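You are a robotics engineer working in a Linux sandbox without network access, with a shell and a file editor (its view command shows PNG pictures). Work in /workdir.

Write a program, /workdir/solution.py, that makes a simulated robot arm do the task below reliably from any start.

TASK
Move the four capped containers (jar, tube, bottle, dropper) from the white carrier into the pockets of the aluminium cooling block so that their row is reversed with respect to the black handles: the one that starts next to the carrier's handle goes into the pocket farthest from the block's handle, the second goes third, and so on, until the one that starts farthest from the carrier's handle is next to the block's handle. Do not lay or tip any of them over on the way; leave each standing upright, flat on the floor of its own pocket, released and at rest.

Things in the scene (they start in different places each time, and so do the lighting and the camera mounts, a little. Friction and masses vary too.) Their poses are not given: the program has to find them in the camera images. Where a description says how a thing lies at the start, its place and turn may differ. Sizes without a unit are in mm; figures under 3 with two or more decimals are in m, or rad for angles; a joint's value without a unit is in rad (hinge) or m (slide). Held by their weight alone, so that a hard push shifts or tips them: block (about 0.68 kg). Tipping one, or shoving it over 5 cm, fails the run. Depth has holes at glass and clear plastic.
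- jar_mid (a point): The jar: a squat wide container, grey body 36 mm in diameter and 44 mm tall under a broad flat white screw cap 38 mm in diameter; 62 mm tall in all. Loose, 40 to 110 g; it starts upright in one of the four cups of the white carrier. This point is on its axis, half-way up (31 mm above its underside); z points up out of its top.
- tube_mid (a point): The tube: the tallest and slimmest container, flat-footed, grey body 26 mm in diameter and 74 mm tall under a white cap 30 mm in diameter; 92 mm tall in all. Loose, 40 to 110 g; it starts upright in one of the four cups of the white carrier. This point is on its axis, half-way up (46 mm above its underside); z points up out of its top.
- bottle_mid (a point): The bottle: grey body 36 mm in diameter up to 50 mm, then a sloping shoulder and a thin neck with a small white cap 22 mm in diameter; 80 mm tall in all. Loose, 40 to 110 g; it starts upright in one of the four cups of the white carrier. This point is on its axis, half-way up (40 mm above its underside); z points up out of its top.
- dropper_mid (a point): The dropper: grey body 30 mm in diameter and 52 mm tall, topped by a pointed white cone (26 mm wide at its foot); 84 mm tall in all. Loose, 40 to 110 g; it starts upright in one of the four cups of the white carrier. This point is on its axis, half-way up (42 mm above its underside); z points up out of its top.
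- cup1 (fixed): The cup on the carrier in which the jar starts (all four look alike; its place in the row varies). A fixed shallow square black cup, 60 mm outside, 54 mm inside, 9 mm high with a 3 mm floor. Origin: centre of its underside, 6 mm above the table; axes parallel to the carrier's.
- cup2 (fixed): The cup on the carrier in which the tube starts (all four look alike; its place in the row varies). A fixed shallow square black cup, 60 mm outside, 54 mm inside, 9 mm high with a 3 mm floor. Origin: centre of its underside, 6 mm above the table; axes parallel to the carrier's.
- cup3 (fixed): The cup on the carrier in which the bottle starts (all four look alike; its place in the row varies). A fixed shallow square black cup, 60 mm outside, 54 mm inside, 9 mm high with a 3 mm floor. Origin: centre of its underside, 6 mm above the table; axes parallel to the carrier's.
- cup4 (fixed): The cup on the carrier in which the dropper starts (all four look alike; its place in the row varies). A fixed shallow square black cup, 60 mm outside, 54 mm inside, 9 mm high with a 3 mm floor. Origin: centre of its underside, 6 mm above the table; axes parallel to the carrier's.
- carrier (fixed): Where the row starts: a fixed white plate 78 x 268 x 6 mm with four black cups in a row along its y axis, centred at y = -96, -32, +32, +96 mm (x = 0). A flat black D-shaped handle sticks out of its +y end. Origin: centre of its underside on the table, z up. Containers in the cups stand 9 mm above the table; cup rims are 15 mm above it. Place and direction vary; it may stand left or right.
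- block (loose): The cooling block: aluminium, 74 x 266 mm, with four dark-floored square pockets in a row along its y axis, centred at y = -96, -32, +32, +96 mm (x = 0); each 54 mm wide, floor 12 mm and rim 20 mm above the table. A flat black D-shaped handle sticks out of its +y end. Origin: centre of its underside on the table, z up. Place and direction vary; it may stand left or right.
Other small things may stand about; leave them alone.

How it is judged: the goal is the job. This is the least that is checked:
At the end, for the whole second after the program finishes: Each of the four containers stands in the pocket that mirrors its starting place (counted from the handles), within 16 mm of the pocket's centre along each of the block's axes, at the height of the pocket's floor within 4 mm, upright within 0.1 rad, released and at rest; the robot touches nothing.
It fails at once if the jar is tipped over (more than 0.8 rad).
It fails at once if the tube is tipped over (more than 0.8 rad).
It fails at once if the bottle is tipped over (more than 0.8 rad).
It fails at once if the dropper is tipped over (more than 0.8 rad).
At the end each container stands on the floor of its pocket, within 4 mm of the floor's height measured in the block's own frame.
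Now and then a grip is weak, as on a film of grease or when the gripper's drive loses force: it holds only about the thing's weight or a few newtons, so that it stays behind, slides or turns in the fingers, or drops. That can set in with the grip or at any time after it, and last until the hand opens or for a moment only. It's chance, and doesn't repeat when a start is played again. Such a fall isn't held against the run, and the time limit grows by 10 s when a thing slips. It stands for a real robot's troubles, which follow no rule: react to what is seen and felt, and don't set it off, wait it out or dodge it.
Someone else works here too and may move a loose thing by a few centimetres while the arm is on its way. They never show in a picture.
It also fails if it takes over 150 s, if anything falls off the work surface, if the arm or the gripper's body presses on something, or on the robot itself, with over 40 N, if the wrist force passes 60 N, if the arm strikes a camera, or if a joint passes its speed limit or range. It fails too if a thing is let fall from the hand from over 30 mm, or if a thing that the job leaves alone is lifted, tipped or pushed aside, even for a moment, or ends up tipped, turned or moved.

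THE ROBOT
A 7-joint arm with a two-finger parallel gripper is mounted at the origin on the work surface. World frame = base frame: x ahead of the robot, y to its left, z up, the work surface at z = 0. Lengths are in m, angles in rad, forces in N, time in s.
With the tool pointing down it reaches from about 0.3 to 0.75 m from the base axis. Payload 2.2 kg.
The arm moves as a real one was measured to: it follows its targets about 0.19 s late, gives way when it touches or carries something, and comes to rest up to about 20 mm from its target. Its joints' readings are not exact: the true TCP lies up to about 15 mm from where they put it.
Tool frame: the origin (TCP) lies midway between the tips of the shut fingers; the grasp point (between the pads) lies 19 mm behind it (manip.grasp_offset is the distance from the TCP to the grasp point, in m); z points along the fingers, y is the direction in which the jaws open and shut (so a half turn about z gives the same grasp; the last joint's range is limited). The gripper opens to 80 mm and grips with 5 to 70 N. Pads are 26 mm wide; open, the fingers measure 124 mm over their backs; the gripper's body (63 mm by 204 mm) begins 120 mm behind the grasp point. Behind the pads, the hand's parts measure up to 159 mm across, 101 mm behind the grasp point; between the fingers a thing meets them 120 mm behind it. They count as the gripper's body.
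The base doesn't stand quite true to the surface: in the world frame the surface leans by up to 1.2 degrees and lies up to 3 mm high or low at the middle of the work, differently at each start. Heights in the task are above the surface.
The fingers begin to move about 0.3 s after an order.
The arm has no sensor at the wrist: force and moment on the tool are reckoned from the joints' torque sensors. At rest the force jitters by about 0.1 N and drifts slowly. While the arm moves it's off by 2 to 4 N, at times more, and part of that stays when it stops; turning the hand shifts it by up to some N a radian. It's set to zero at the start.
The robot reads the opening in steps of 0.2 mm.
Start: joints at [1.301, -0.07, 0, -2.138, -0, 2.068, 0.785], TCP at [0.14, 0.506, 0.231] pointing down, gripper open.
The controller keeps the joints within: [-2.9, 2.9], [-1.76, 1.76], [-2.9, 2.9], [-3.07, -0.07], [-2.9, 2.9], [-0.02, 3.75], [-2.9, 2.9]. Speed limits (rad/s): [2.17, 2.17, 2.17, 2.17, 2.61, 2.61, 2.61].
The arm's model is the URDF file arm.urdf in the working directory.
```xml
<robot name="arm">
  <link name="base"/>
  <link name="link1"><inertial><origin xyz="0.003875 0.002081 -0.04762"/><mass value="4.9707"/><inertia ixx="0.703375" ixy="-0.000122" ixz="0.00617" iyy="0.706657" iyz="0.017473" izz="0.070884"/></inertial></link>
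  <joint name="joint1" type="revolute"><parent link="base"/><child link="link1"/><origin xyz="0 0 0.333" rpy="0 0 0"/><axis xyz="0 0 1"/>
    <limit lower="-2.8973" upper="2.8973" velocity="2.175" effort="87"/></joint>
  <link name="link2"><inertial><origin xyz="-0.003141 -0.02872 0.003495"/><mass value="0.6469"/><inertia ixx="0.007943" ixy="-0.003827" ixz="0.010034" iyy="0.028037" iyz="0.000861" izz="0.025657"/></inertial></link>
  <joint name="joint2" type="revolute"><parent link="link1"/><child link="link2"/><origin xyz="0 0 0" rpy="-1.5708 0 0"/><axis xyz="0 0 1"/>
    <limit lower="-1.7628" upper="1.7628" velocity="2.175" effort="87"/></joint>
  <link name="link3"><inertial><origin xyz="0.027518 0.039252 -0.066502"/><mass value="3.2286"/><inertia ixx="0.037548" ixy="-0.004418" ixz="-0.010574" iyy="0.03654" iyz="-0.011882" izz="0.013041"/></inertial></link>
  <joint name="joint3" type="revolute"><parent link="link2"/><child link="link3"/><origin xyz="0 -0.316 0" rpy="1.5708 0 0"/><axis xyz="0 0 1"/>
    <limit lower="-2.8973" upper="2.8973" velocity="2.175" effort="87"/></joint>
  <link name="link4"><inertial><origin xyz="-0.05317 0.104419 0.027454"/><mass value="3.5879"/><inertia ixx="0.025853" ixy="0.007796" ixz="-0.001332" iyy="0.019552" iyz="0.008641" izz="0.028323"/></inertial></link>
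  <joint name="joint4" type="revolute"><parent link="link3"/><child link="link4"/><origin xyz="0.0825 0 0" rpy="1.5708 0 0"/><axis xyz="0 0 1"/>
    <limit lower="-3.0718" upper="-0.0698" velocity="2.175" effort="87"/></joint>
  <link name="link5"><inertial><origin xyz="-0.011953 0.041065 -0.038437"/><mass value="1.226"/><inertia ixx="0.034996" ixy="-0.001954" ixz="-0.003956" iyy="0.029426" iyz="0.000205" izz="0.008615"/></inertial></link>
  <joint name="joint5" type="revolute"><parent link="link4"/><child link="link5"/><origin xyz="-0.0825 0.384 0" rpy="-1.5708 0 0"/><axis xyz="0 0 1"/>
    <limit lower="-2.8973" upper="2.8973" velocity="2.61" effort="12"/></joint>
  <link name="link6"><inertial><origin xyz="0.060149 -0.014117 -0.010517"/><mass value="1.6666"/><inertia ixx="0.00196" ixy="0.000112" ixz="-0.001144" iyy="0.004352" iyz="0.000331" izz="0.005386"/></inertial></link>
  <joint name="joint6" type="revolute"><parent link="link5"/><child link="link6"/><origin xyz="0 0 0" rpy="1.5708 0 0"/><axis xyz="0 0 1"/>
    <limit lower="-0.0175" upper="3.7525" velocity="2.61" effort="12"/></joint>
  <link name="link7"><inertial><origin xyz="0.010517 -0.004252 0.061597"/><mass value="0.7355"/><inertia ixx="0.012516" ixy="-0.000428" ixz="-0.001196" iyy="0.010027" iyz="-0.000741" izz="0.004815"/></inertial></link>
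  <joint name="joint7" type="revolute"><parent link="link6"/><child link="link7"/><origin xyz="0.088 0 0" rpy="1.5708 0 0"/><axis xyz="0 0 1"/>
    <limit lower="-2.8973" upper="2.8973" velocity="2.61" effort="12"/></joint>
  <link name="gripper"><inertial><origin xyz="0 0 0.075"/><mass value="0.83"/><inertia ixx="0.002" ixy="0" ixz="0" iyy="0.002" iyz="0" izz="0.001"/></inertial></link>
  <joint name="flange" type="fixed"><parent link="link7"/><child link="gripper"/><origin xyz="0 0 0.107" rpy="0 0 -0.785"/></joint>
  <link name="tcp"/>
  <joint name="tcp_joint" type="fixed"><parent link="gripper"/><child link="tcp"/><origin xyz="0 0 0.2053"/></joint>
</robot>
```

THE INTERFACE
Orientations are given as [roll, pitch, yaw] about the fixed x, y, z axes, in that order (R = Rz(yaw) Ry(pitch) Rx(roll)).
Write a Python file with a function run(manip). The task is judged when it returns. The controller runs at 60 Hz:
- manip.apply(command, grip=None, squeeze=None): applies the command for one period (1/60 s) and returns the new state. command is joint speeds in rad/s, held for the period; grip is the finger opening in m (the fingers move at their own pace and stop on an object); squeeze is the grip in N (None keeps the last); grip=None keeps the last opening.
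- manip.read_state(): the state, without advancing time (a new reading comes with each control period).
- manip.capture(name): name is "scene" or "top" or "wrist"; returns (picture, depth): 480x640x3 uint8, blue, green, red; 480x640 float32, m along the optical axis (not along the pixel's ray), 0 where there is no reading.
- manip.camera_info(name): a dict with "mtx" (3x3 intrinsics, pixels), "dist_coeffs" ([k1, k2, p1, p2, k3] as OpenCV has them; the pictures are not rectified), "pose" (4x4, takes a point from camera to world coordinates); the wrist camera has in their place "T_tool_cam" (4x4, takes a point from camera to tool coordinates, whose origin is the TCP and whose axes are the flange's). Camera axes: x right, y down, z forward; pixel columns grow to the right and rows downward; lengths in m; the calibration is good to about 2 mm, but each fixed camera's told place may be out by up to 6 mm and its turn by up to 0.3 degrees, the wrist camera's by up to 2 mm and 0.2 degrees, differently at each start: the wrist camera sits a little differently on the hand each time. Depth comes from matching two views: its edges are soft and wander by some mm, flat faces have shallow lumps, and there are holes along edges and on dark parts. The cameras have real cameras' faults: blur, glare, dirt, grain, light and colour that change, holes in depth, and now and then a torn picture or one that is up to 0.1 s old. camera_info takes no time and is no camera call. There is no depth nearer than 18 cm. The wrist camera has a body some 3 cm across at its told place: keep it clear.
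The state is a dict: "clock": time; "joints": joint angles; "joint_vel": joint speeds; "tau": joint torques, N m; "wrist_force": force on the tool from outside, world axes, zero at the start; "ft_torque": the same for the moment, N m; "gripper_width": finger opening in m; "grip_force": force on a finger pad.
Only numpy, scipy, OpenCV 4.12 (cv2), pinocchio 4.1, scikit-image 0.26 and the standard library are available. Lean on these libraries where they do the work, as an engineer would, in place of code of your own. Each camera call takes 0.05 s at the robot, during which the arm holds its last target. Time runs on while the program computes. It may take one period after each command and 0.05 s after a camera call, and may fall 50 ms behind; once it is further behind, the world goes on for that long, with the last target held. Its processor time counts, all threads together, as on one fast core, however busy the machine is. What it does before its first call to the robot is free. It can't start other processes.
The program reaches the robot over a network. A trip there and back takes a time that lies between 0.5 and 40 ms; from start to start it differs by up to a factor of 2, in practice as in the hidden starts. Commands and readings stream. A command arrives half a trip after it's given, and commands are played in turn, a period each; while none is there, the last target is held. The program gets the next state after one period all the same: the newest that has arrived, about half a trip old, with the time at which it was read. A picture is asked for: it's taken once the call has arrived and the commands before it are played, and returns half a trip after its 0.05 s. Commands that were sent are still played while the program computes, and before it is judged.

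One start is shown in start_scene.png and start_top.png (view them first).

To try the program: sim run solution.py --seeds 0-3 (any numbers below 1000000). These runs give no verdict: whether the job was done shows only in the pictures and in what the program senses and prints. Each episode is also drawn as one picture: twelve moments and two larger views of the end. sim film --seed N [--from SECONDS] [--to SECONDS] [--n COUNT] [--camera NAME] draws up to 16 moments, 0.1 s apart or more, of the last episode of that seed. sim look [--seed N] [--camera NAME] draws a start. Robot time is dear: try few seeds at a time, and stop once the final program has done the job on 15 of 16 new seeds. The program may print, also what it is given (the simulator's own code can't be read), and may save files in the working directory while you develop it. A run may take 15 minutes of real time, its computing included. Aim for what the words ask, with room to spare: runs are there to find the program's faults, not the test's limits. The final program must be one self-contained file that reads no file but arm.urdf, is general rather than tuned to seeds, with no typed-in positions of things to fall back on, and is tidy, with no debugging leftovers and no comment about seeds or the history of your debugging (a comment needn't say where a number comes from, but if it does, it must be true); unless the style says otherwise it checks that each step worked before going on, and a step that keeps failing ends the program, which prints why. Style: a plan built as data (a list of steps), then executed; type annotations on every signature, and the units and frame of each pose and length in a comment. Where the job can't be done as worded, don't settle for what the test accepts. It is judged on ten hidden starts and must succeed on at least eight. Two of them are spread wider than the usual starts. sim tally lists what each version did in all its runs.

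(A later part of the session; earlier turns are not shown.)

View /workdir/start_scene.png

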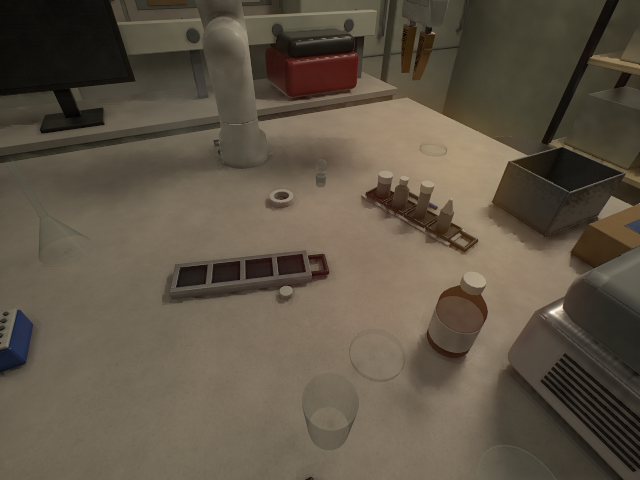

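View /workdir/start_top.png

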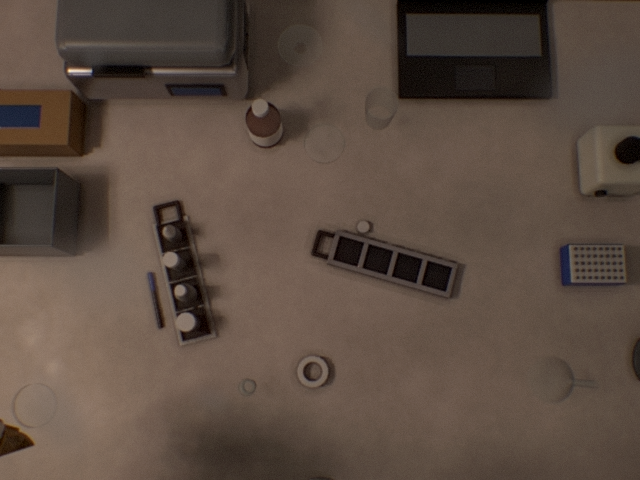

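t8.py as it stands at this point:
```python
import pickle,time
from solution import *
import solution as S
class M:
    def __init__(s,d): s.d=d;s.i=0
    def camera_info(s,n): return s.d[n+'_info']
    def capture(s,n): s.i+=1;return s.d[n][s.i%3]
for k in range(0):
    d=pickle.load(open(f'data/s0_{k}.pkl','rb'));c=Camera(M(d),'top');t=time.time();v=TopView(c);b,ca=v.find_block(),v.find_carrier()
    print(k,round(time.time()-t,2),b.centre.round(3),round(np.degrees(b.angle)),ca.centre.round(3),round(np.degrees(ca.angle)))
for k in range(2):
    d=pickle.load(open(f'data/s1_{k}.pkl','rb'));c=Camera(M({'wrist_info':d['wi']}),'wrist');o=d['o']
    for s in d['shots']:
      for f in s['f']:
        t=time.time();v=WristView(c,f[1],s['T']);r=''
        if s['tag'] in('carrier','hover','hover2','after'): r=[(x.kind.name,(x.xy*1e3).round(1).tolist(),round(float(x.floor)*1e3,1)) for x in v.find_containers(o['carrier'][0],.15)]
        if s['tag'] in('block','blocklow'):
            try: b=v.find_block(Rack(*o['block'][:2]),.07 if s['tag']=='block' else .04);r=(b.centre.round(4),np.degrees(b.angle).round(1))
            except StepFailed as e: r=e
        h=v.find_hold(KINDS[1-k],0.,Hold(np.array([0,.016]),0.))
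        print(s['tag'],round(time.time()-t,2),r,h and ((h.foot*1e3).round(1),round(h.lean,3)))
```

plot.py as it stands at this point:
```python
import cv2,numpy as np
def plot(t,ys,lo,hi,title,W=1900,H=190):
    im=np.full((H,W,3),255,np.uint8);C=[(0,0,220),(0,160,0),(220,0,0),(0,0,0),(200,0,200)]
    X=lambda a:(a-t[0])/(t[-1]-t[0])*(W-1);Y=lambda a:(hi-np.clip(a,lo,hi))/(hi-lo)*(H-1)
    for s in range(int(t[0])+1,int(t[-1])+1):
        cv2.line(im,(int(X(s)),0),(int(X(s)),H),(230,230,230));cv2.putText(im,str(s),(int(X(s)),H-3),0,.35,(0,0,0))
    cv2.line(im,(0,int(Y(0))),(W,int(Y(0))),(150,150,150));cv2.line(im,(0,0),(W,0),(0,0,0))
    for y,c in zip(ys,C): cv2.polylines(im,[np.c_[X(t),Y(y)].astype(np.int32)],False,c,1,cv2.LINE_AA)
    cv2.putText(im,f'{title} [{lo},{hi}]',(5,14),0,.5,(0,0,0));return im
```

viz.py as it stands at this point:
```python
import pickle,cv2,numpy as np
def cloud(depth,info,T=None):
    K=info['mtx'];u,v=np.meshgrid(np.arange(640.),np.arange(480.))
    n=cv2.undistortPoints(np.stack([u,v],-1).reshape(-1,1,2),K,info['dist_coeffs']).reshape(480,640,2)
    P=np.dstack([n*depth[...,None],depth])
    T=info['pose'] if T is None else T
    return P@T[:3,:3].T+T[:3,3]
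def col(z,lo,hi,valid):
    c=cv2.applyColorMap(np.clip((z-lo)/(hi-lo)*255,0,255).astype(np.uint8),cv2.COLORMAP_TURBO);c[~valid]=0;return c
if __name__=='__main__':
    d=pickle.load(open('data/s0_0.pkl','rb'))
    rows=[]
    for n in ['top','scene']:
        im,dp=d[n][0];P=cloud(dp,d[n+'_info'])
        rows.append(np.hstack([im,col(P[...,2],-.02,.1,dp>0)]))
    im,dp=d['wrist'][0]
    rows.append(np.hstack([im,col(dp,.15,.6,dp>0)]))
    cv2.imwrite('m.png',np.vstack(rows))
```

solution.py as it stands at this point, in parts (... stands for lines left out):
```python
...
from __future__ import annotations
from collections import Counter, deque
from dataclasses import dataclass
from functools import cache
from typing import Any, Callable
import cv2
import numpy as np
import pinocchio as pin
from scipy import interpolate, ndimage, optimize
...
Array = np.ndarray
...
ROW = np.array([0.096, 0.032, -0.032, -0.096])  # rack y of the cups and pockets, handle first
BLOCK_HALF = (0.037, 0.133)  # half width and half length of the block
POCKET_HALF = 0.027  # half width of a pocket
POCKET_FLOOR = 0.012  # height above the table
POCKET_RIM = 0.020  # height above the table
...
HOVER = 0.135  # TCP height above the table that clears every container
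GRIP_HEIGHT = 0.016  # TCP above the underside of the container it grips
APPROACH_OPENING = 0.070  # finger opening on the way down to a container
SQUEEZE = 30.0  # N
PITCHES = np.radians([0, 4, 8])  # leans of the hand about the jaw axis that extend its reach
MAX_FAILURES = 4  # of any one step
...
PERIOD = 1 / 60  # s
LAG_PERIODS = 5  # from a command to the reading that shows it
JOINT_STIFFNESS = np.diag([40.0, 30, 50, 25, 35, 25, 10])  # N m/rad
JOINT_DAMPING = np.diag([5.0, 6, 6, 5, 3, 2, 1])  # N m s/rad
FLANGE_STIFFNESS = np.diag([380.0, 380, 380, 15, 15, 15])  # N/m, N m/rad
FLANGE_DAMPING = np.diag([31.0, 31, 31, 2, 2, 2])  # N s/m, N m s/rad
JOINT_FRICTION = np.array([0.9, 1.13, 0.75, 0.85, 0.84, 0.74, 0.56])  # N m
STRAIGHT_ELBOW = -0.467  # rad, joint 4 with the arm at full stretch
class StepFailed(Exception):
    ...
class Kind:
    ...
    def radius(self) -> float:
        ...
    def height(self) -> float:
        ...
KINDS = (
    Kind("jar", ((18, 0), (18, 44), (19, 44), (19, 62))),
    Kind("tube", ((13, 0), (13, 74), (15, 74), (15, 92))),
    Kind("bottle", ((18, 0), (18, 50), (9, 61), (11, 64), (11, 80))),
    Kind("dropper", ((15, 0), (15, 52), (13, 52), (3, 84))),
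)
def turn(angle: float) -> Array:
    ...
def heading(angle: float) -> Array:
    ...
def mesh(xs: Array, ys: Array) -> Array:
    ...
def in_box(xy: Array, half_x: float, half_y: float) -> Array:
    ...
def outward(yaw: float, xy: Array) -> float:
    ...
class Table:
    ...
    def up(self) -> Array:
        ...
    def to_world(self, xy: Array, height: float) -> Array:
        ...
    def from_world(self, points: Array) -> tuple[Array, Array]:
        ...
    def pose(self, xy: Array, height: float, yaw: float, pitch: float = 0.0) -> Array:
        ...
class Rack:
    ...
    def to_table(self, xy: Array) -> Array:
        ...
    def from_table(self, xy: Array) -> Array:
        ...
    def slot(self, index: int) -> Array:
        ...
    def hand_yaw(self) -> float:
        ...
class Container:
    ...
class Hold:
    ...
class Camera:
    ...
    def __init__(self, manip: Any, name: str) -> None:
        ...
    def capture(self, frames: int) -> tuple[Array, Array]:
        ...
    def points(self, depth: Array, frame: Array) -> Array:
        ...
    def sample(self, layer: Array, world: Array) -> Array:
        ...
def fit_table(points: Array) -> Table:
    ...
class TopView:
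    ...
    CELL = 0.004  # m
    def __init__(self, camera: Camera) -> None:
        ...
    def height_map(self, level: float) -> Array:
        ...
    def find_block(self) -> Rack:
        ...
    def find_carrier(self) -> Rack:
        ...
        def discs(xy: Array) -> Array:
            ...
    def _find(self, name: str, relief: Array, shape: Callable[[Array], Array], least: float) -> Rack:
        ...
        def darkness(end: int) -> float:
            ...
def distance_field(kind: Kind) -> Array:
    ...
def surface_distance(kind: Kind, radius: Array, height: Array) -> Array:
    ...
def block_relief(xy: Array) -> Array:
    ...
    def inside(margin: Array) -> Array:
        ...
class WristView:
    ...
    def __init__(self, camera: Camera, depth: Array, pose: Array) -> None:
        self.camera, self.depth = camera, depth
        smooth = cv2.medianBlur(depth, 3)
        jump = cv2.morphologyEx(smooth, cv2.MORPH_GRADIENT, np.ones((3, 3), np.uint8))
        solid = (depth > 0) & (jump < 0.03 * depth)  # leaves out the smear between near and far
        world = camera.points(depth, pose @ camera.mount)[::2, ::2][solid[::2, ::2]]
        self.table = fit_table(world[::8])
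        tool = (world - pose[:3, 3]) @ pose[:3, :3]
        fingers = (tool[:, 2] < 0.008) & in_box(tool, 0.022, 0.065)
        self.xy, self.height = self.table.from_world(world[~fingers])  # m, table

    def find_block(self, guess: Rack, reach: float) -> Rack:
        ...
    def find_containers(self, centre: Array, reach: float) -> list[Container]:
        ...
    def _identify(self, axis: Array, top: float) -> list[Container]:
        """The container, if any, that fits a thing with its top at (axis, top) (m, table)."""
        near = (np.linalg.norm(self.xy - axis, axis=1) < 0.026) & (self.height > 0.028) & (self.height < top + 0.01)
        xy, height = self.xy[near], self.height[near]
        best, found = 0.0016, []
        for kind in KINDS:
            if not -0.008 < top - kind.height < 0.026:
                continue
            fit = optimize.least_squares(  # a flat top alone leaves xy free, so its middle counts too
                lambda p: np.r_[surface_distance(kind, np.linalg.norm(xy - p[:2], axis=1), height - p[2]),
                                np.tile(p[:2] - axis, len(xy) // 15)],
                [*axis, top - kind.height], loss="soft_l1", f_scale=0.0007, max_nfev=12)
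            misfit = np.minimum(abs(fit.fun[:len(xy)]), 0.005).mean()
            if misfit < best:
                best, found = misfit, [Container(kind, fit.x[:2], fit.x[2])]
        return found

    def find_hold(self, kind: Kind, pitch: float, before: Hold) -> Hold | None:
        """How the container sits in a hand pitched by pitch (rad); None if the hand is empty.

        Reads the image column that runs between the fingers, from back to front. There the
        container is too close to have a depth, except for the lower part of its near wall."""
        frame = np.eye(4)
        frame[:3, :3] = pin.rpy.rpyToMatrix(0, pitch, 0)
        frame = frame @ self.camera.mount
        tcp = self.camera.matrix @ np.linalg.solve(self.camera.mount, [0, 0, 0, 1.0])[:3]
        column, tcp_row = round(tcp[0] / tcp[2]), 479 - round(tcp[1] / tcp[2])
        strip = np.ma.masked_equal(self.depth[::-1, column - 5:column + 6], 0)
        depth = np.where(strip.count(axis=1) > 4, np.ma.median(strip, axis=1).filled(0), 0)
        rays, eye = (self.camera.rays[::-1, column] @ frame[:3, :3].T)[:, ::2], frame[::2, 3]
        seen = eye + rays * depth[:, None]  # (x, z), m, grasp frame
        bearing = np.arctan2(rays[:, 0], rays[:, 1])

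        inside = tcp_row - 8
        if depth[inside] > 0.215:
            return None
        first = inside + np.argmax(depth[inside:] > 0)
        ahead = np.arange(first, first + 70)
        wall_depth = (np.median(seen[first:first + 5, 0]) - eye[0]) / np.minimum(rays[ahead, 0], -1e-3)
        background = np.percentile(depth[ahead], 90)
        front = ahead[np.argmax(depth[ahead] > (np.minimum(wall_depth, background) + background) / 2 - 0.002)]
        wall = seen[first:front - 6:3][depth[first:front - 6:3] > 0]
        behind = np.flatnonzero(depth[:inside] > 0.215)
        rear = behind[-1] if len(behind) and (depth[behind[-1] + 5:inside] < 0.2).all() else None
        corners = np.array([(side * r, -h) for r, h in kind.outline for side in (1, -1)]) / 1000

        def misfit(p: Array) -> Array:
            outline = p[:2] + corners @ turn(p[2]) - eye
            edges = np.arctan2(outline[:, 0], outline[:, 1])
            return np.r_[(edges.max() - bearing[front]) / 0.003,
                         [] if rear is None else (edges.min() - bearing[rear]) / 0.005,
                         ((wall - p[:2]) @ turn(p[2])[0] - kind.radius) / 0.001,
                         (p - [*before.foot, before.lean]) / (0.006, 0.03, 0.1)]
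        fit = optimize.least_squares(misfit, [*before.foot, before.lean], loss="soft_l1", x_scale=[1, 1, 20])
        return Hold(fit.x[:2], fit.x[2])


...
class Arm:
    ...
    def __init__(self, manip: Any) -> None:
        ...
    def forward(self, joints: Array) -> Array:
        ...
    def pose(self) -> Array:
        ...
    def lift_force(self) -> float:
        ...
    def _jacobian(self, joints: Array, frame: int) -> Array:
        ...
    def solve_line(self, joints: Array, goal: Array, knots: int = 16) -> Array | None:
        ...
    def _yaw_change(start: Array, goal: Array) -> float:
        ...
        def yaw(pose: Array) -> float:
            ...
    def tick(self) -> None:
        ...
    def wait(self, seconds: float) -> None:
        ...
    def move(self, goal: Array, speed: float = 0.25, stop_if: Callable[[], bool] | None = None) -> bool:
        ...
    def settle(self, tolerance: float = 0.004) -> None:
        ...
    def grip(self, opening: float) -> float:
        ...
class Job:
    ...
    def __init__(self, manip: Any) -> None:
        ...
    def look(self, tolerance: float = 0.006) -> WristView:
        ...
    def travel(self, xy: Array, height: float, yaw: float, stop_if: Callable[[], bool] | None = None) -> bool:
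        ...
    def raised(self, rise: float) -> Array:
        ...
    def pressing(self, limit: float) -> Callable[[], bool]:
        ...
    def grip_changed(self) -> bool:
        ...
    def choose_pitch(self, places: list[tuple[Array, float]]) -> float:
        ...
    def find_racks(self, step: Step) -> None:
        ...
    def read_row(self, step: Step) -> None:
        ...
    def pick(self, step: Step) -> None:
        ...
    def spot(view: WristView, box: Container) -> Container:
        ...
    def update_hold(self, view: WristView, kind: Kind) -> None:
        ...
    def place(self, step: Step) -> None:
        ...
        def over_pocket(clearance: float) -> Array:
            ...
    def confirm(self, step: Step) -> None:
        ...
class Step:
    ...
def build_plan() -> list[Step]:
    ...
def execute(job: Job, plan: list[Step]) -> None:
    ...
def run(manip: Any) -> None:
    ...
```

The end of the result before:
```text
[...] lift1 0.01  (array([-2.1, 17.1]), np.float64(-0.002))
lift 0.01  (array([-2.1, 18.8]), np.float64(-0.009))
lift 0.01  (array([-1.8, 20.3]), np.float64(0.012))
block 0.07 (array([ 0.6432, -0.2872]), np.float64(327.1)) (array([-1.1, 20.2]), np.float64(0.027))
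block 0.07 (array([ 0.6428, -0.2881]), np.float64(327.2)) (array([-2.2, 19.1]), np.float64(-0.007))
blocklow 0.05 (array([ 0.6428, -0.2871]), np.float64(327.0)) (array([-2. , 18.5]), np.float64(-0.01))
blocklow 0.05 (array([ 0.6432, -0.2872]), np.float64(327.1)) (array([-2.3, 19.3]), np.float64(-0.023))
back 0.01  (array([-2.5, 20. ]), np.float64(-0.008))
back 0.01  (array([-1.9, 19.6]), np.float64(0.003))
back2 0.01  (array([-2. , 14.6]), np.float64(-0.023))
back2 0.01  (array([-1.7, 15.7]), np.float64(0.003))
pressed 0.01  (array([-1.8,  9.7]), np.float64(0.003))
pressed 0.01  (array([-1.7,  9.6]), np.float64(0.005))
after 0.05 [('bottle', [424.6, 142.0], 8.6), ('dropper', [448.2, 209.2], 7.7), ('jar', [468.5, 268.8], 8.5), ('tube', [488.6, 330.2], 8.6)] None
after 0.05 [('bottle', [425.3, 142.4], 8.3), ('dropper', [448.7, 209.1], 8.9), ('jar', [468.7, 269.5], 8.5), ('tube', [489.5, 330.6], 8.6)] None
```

```bash
cd /workdir; sed -i 's/background = np.percentile(depth\[ahead\], 90)/background = depth[ahead].max()/; s/f_scale=0.0007, max_nfev=12/f_scale=0.0007, x_scale=0.001, max_nfev=25/' solution.py; python3 t8.py | grep -E "^(hover |closed|lift1|lift )"
cat > rec.py <<'E'

import pickle as _pk, os as _os, time as _time
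_run=run
class _Rec:
    def __init__(s,m): s.m=m;s.log=[];s.shots=[];s.grasp_offset=m.grasp_offset;s.ev=[];s.st=None
    def camera_info(s,n): return s.m.camera_info(n)
    def read_state(s): s.st=s.m.read_state();return s.st
    def apply(s,c,**k): s.st=s.m.apply(c,**k);s.log.append(dict(s.st,grip=k.get('grip'),ref=_ARM[0].history[0] if _ARM else None));return s.st
    def capture(s,n):
        r=s.m.capture(n);s.shots.append((n,s.st,r));return r
_ARM=[];_oi=Arm.__init__
def _ni(s,m): _oi(s,m);_ARM[:]=[s]
Arm.__init__=_ni
_fh=WristView.find_hold
def _nfh(s,k,*a):
    h=_fh(s,k,*a);st=_ARM[0].state
    if VERBOSE or h is None or abs(h.foot[1]-GRIP_HEIGHT)>.005 or abs(h.lean)>.06 or abs(h.foot[0])>.005: print(f"   {st['clock']:.1f} hold {k.name}",h and ((h.foot*1e3).round(1),round(float(h.lean),3)),f"w {st['gripper_width']*1e3:.1f} f {st['grip_force']:.1f} pitch {a[0]:.2f}")
    return h
WristView.find_hold=_nfh
_fb=WristView.find_block
def _nfb(s,g,r):
    b=_fb(s,g,r)
    if VERBOSE or np.linalg.norm(b.centre-g.centre)>.006: print(f"   {_ARM[0].state['clock']:.1f} block",(b.centre*1e3).round(1),'moved',((b.centre-g.centre)*1e3).round(1),round(float(np.degrees(b.angle-g.angle)),1))
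    return b
WristView.find_block=_nfb
def run(manip):
    r=_Rec(manip)
    try: _run(r)
    finally:
        k=_time.strftime('%H%M%S')+f'_{_os.getpid()}'
        sh=[(n,st,cv2.imencode('.jpg',x[0])[1],(x[1]*1e4).astype(np.uint16)) for n,st,x in r.shots]
        _pk.dump(dict(log=r.log,shots=sh,info={n:manip.camera_info(n) for n in('top','wrist','scene')}),open(f'data/r_{k}.pkl','wb'));print('rec',k)
E
cat > dev.sh <<'E'
#!/bin/bash
(cat solution.py; echo "VERBOSE=${V:-0}"; cat rec.py) > dev.py; sim run dev.py --seeds $1
E
chmod +x dev.sh; V=1 ./dev.sh 0
```

```text
hover 0.06 [('jar', [458.2, -36.3], 8.4), ('bottle', [467.7, -94.2], 8.5), ('tube', [473.6, -158.3], 8.6), ('dropper', [477.9, -222.3], 8.4)] None
hover 0.06 [('jar', [458.2, -36.3], 8.6), ('bottle', [468.0, -94.2], 8.4), ('tube', [473.1, -158.5], 8.7), ('dropper', [478.0, -222.2], 8.7)] None
closed 0.01  (array([-6.7, 14.8]), np.float64(-0.008))
closed 0.01  (array([-6.1, 16.2]), np.float64(0.003))
lift1 0.01  (array([-6.1, 19.2]), np.float64(0.005))
lift1 0.01  (array([-6.6, 22.1]), np.float64(-0.005))
lift 0.01  (array([-6.4, 21.3]), np.float64(-0.001))
lift 0.01  (array([-5.9, 21.9]), np.float64(0.013))
hover 0.06 [('bottle', [426.4, 142.8], 8.2), ('dropper', [449.7, 209.5], 8.0), ('jar', [469.7, 268.7], 8.5), ('tube', [490.3, 331.1], 8.6)] None
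hover 0.07 [('bottle', [425.9, 143.1], 8.1), ('dropper', [449.5, 210.2], 7.5), ('jar', [469.6, 269.5], 8.5), ('tube', [490.1, 331.7], 8.6)] None
closed 0.01  (array([-1.4,  8.6]), np.float64(0.015))
closed 0.01  (array([-1.9,  8.2]), np.float64(-0.004))
lift1 0.01  (array([-1.7, 15.8]), np.float64(-0.006))
lift1 0.01  (array([-2.1, 17.1]), np.float64(-0.002))
lift 0.01  (array([-2.1, 18.8]), np.float64(-0.009))
lift 0.01  (array([-1.8, 20.3]), np.float64(0.012))
seed 0: ran (59.26 s, 1.47 s of it while the program computed)
  peaks (forces smoothed over 0.04 s; joint_speed as a share of its limit): {'wrist_N': 3.8, 'joint_speed': 0.47}
  printed:
    row from the handle: dropper, tube, bottle, jar
       9.3 hold dropper (array([-2.4, 14.9]), 0.025) w 26.4 f 30.0 pitch 0.00
       12.2 hold dropper (array([-2.5, 16.6]), 0.021) w 26.4 f 30.0 pitch 0.00
       12.2 block [467.9 258.9] moved [-0.1 -9.1] 1.3
       13.2 hold dropper (array([-2.7, 15.3]), 0.007) w 26.4 f 30.0 pitch 0.00
       13.2 block [467.1 257.4] moved [-0.7 -1.5] -0.0
       14.3 hold dropper (array([-3. , 14.9]), -0.001) w 26.4 f 30.0 pitch 0.00
       14.3 block [466.4 258.7] moved [-0.7  1.2] 0.7
       18.3 block [467.  257.9] moved [ 0.6 -0.8] -0.7
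    dropper: [-0.7 -1. ] mm from the centre of pocket 4, -0.8 mm above its floor
       23.1 hold tube (array([-3.3, 14.2]), 0.007) w 25.6 f 30.0 pitch 0.00
       25.8 hold tube (array([-3.9, 13.7]), -0.021) w 25.6 f 30.0 pitch 0.00
       25.8 block [467.6 258.9] moved [0.5 1. ] 0.1
       26.4 hold tube (array([-3.8, 15.3]), -0.006) w 25.6 f 30.0 pitch 0.00
       26.4 block [467.8 258.4] moved [ 0.2 -0.5] 0.0
       27.5 hold tube (array([-3.8, 15.5]), -0.007) w 25.6 f 30.0 pitch 0.00
       27.5 block [466.9 260.2] moved [-0.9  1.8] 0.3
       31.6 block [467.4 258.7] moved [ 0.6 -1.5] -0.2
    tube: [ 0.3 -0.8] mm from the centre of pocket 3, -0.4 mm above its floor
       36.1 hold bottle (array([-2.1, 13.1]), 0.041) w 33.2 f 30.0 pitch 0.00
       38.5 hold bottle (array([-3.1, 15.8]), -0.003) w 33.2 f 30.0 pitch 0.00
       38.5 block [467.8 258.8] moved [0.3 0.1] -0.0
       39.5 hold bottle (array([-2.8, 16.4]), 0.016) w 33.2 f 30.0 pitch 0.00
       39.5 block [467.4 259.6] moved [-0.4  0.9] 0.2
       40.7 hold bottle (array([-3.2, 15.8]), -0.0) w 33.2 f 30.0 pitch 0.00
       40.7 block [466.3 261.7] moved [-1.2  2. ] 0.1
       44.8 block [467.2 259.8] moved [ 0.9 -1.8] -0.1
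    bottle: [-0.4 -0.6] mm from the centre of pocket 2, -0.5 mm above its floor
       49.3 hold jar (array([-4.2, 15.9]), -0.017) w 34.0 f 30.0 pitch 0.00
       51.6 hold jar (array([-3.9, 14.8]), -0.013) w 34.0 f 30.0 pitch 0.00
       51.6 block [467.6 258.8] moved [ 0.4 -1. ] -0.2
       52.8 hold jar (array([-4. , 14.6]), -0.017) w 34.0 f 30.0 pitch 0.00
       52.8 block [467.3 260.9] moved [-0.3  2.1] 0.2
       53.7 hold jar (array([-4.5, 20.1]), -0.025) w 33.2 f 30.0 pitch 0.00
       53.7 block [466.3 262.9] moved [-1.  2.] 0.0
       57.8 block [466.9 261. ] moved [ 0.6 -1.9] 0.1
    jar: [-0.5 -1.8] mm from the centre of pocket 1, -0.4 mm above its floor
    done: the row stands reversed in the block
    rec 053733_11862
seed 0 drawn, picture: /workdir/pics/film_15_0.png
1 run
```

View /workdir/pics/film_15_0.png

```bash
cd /workdir; cat > pl.py <<'E'
import pickle,sys,glob
from solution import *
from plot import plot
d=pickle.load(open(glob.glob(f'data/r_{sys.argv[1]}*')[0],'rb'));L=d['log']
if len(sys.argv)>2: L=[l for l in L if float(sys.argv[2])<l['clock']<float(sys.argv[3])]
g=lambda k:np.array([l[k] for l in L])
class M:
    def read_state(s): return L[0]
a=Arm(M());t=g('clock');P=np.array([a.forward(q)[:3,3] for q in g('joints')]);R=np.array([a.forward(q)[:3,3] for q in g('ref')])
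cv2.imwrite('m.png',np.vstack([plot(t,list((P-R).T*1e3),-10,10,'err mm'),plot(t,[P[:,2]*1e3],0,200,'z'),plot(t,list(g('wrist_force').T),-10,10,'F'),plot(t,[g('gripper_width')*1e3,g('grip_force')],0,85,'w, f')]))
E
python3 pl.py 053733
```

View /workdir/m.png

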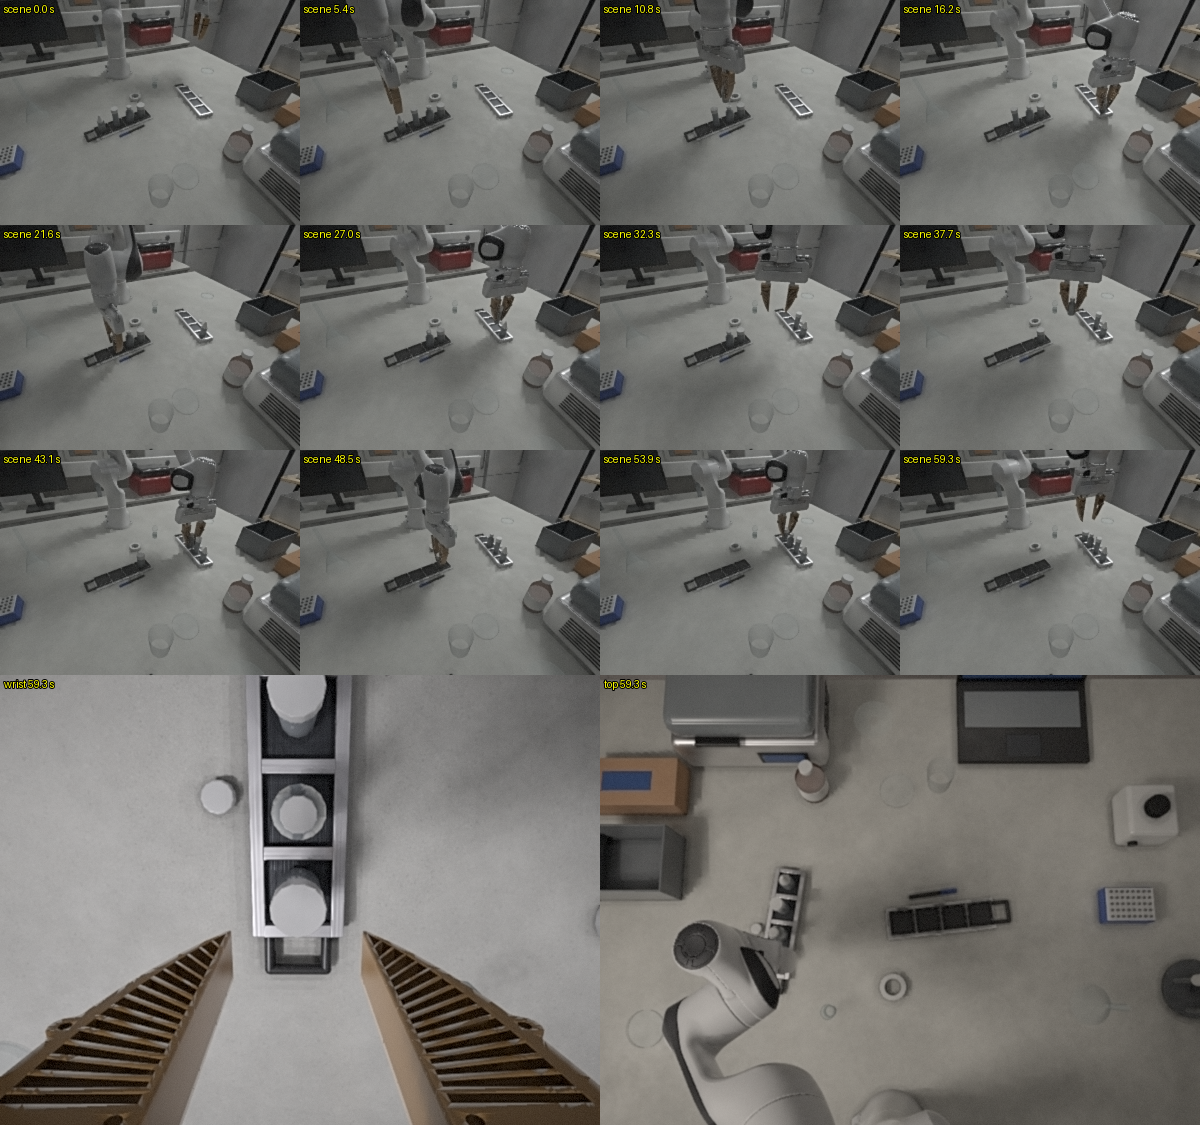

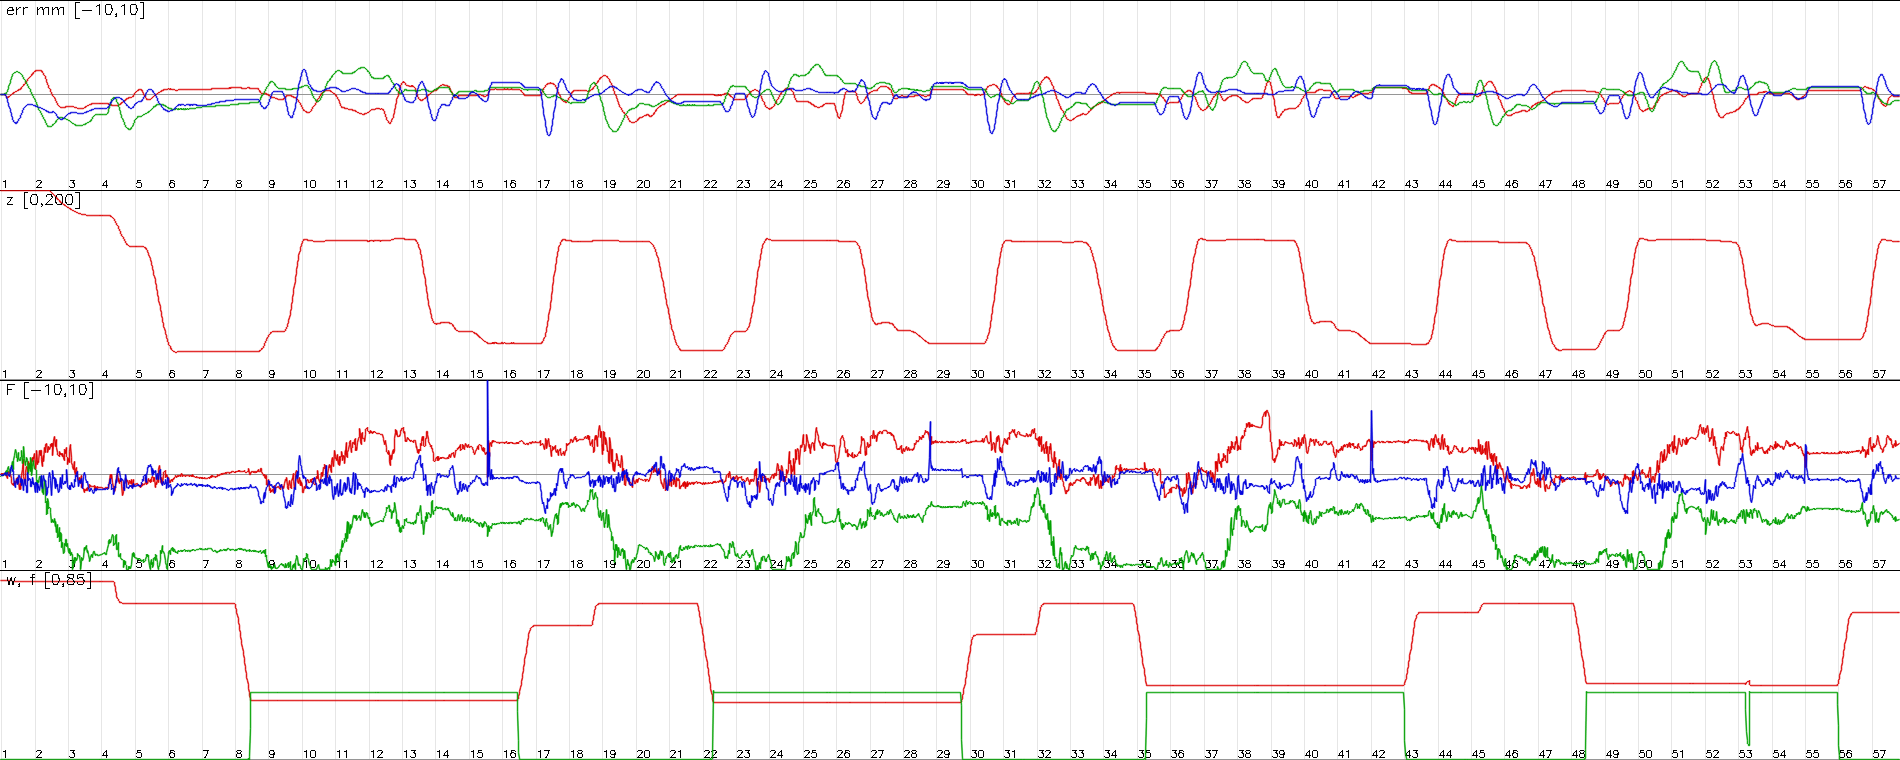

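```bash
cd /workdir; ./dev.sh 1-6
```

```text
seed 1: ran (73.43 s, 1.57 s of it while the program computed)
  peaks (forces smoothed over 0.04 s; joint_speed as a share of its limit): {'wrist_N': 5.78, 'joint_speed': 0.4}
  printed:
    row from the handle: bottle, dropper, jar, tube
       11.1 block [ 642.9 -288.2] moved [ -1.1 -24.2] 0.1
    bottle: [-0.6 -0.5] mm from the centre of pocket 4, -0.5 mm above its floor
    dropper: [ 0.  -0.7] mm from the centre of pocket 3, -0.9 mm above its floor
    jar: [-0.3  0.9] mm from the centre of pocket 2, -0.4 mm above its floor
       63.1 hold tube (array([3.8, 8.3]), 0.134) w 25.6 f 30.0 pitch 0.00
    64.4 s: step 12 (place) failed: the tube stopped 6 mm above the pocket's floor
    tube: [-1.  -0.3] mm from the centre of pocket 1, -0.4 mm above its floor
    done: the row stands reversed in the block
    rec 053851_13957
seed 2: ran (70.54 s, 1.48 s of it while the program computed)
  peaks (forces smoothed over 0.04 s; joint_speed as a share of its limit): {'wrist_N': 5.17, 'joint_speed': 0.54}
  printed:
    row from the handle: tube, dropper, jar, bottle
       13.4 block [610.2 233.3] moved [  2.2 -14.7] -1.4
    tube: [0.1 0.3] mm from the centre of pocket 4, 0.1 mm above its floor
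    dropper: [-0.8  0.4] mm from the centre of pocket 3, 0.9 mm above its floor
    jar: [-1.  -0.4] mm from the centre of pocket 2, -0.1 mm above its floor
    bottle: [-1.1  0.6] mm from the centre of pocket 1, -0.2 mm above its floor
    done: the row stands reversed in the block
    rec 053847_13963
seed 3: ran (69.7 s, 1.43 s of it while the program computed)
  peaks (forces smoothed over 0.04 s; joint_speed as a share of its limit): {'wrist_N': 3.92, 'joint_speed': 0.55}
  printed:
    row from the handle: bottle, tube, dropper, jar
       7.4 hold bottle (array([-1.9, 35.4]), 0.002) w 33.9 f 4.5 pitch 0.00
    8.7 s: step 2 (pick) failed: the bottle did not come up with the hand
       12.8 hold bottle (array([-2.5, 37.9]), 0.009) w 33.9 f 4.7 pitch 0.00
    14.2 s: step 2 (pick) failed: the bottle did not come up with the hand
    bottle: [1.1 0.4] mm from the centre of pocket 4, -0.7 mm above its floor
    tube: [1.1 0.1] mm from the centre of pocket 3, -0.6 mm above its floor
    dropper: [1.  0.9] mm from the centre of pocket 2, -1.1 mm above its floor
    jar: [1.1 1.4] mm from the centre of pocket 1, -0.5 mm above its floor
    done: the row stands reversed in the block
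    rec 053858_13958
seed 4: ran (61.23 s, 1.41 s of it while the program computed)
  peaks (forces smoothed over 0.04 s; joint_speed as a share of its limit): {'wrist_N': 5.94, 'joint_speed': 0.41}
  printed:
    row from the handle: jar, tube, bottle, dropper
       12.4 block [446.6 249.3] moved [ 6.6 -6.7] -0.1
    jar: [-0.   2.6] mm from the centre of pocket 4, -0.5 mm above its floor
    tube: [-0.7  0.4] mm from the centre of pocket 3, -0.4 mm above its floor
    bottle: [-0.1 -0.1] mm from the centre of pocket 2, -0.6 mm above its floor
    dropper: [0.1 1.2] mm from the centre of pocket 1, -0.6 mm above its floor
    done: the row stands reversed in the block
    rec 053842_13959
seed 5: ran (57.0 s, 1.32 s of it while the program computed)
  peaks (forces smoothed over 0.04 s; joint_speed as a share of its limit): {'wrist_N': 4.69, 'joint_speed': 0.55}
  printed:
    row from the handle: jar, tube, dropper, bottle
       10.9 block [662.1 -94.5] moved [ -1.9 -10.5] 0.9
    jar: [1.1 2.3] mm from the centre of pocket 4, -0.3 mm above its floor
       21.8 hold tube (array([ 1.5, 10.1]), 0.066) w 25.6 f 30.0 pitch 0.00
    tube: [-1.2  0.8] mm from the centre of pocket 3, -0.2 mm above its floor
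    dropper: [0.4 0.9] mm from the centre of pocket 2, -0.6 mm above its floor
    bottle: [0.5 1. ] mm from the centre of pocket 1, -0.5 mm above its floor
    done: the row stands reversed in the block
    rec 053927_19470
seed 6: ran (59.22 s, 1.07 s of it while the program computed)
  peaks (forces smoothed over 0.04 s; joint_speed as a share of its limit): {'wrist_N': 3.09, 'joint_speed': 0.53}
  printed:
    row from the handle: bottle, dropper, tube, jar
       12.6 block [664.5 241.5] moved [  8.5 -10.5] -1.4
    bottle: [1.3 0.1] mm from the centre of pocket 4, -0.5 mm above its floor
    dropper: [1.4 0.5] mm from the centre of pocket 3, -1.4 mm above its floor
       39.3 hold tube (array([6.1, 8.8]), 0.154) w 24.5 f 9.4 pitch 0.00
    40.7 s: step 8 (pick) failed: the tube did not come up with the hand
       45.0 hold tube (array([ 4.5, 10.2]), 0.16) w 22.8 f 30.0 pitch 0.00
    46.4 s: step 8 (pick) failed: the tube did not come up with the hand
       50.7 hold tube (array([ 5.1, 10.3]), 0.164) w 22.8 f 30.0 pitch 0.00
    52.1 s: step 8 (pick) failed: the tube did not come up with the hand
       56.4 hold tube (array([4.3, 9.5]), 0.146) w 22.8 f 30.0 pitch 0.00
    57.9 s: step 8 (pick) failed: the tube did not come up with the hand
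    stopping: this step keeps failing
    rec 053932_20175
seed 1 drawn, picture: /workdir/pics/film_21_1.png
seed 2 drawn, picture: /workdir/pics/film_21_2.png
seed 3 drawn, picture: /workdir/pics/film_21_3.png
seed 4 drawn, picture: /workdir/pics/film_21_4.png
seed 5 drawn, picture: /workdir/pics/film_21_5.png
seed 6 drawn, picture: /workdir/pics/film_21_6.png
6 run
```

```bash
cd /workdir; cat > sh.py <<'E'
import pickle,sys,glob
from solution import *
from viz import col
out=[]
for a in sys.argv[1:]:
    k,t=a.split(':');d=pickle.load(open(glob.glob(f'data/r_{k}*')[0],'rb'))
    n,st,j,dp=min(d['shots'],key=lambda s:abs(s[1]['clock']-float(t)));dp=dp/1e4;im=cv2.imdecode(j,1);cv2.putText(im,a,(5,20),0,.7,(0,0,255))
    out.append(np.hstack([im[:,100:540],col(dp,.17,.36,dp>0)[:,100:540]]))
if len(out)%2: out.append(out[0]*0)
cv2.imwrite('m.png',np.vstack([np.hstack(out[i:i+2]) for i in range(0,len(out),2)]))
E
python3 sh.py 053932:39.3 053932:45 053851:63.1 053927:21.8; cp m.png m0.png; python3 pl.py 053932 30 58
```

View /workdir/m0.png

View /workdir/m.png

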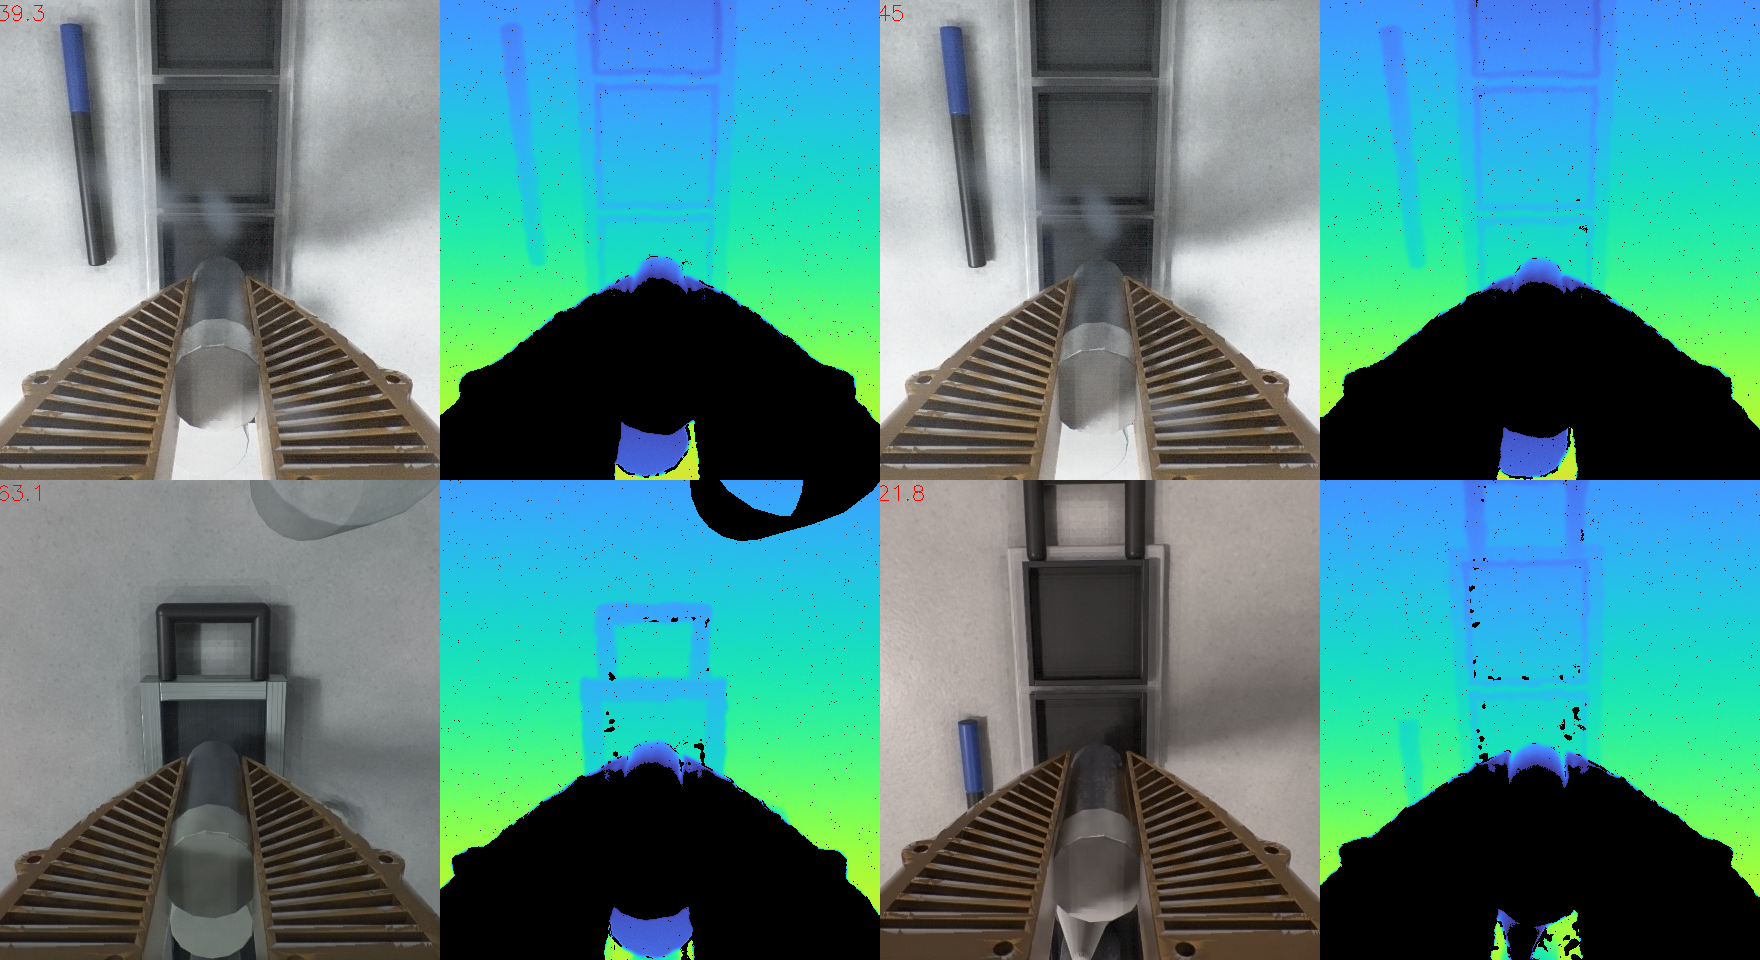

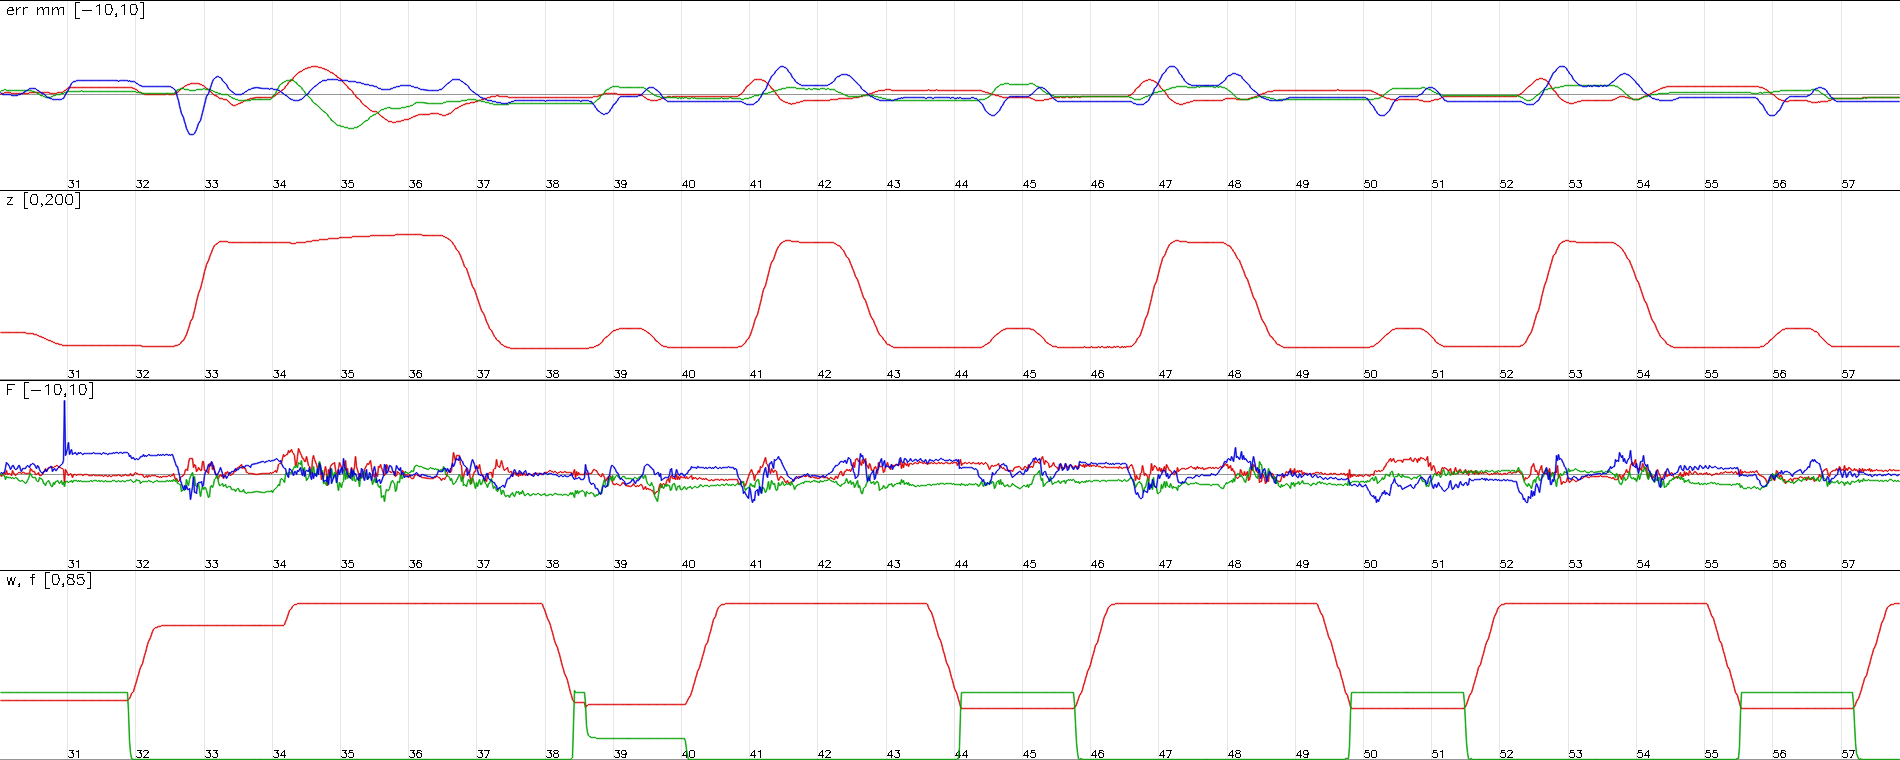

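```bash
cd /workdir; cat > edit2.py <<'E'
s=open('solution.py').read()
s=s.replace("rear = behind[-1] if len(behind) and (depth[behind[-1] + 5:inside] < 0.2).all() else None",
"rear = behind[-1] if len(behind) and self.tcp_height > 0.115 else None  # lower down, neighbours hide it")
s=s.replace("        tool = (world - pose[:3, 3])","        self.tcp_height = self.table.from_world(pose[:3, 3])[1]  # m above the table\n        tool = (world - pose[:3, 3])")
open('solution.py','w').write(s)
E
python3 edit2.py
cat > ev.py <<'E'
import pickle,glob,sys,numpy as np
for f in sorted(glob.glob('data/r_*')):
    if len(sys.argv)>1 and f[7:13]<sys.argv[1]: continue
    L=pickle.load(open(f,'rb'))['log'];g=lambda k:np.array([l[k] for l in L]);t,F,w,G=g('clock'),g('grip_force'),g('gripper_width'),g('grip')
    on=np.flatnonzero(np.diff((G==0)*1)==1);off=np.flatnonzero(np.diff(np.r_[G==0,0]*1)==-1);r=[]
    for a,b in zip(on,off):
        c=np.flatnonzero(F[a:b]>1)
        if not len(c): r.append('miss');continue
        c=a+c[0];bad=np.flatnonzero(F[c+4:b]<25)+c+4
        r.append(f'[{t[c]:.1f} onset+{t[bad[0]]-t[c]:.2f} for {len(bad)/60:.2f} of {t[b]-t[c]:.1f} F{np.median(F[bad]):.1f} w{w[bad].min()*1e3:.0f}]' if len(bad) else '.')
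    print(f[7:-4],' '.join(r))
E
python3 ev.py
cat > drop.py <<'E'

_og=Job.grip_changed
_n=[0]
def _ng(s):
    _n[0]+=1
    if _n[0]==85: s.arm.opening=.045
    return _og(s)
Job.grip_changed=_ng
MAX_FAILURES=1
_ex=execute
def execute(job,plan):
    _ex(job,plan);job.arm.wait(2);job.top.capture(1)
E
(cat solution.py; echo VERBOSE=0; cat rec.py drop.py) > dev.py; sim run dev.py --seeds 2,4
```

```text
053733_11862 . . . [48.4 onset+4.79 for 0.12 of 7.2 F7.1 w34]
053842_13959 . . . .
053847_13963 . . . .
053851_13957 . . . .
053858_13958 [6.5 onset+0.20 for 1.08 of 1.3 F4.5 w33] [12.0 onset+0.20 for 1.10 of 1.4 F4.7 w33] . . . .
053927_19470 . . . .
053932_20175 . . [38.4 onset+0.17 for 1.08 of 1.3 F9.4 w23] . . .
seed 2: ran (15.67 s, 0.74 s of it while the program computed)
  peaks (forces smoothed over 0.04 s; joint_speed as a share of its limit): {'wrist_N': 2.8, 'joint_speed': 0.5}
  printed:
    row from the handle: tube, dropper, jar, bottle
       12.3 hold tube None w 44.9 f 0.0 pitch 0.00
    12.3 s: step 3 (place) failed: the tube has left the hand
    stopping: this step keeps failing
    rec 054032_26626
seed 4: ran (13.96 s, 0.76 s of it while the program computed)
  peaks (forces smoothed over 0.04 s; joint_speed as a share of its limit): {'wrist_N': 2.89, 'joint_speed': 0.41}
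  printed:
    row from the handle: jar, tube, bottle, dropper
       10.6 hold jar None w 44.9 f 0.0 pitch 0.00
    10.6 s: step 3 (place) failed: the jar has left the hand
    stopping: this step keeps failing
    rec 054032_26627
seed 2 drawn, picture: /workdir/pics/film_23_2.png
seed 4 drawn, picture: /workdir/pics/film_23_4.png
2 run
```

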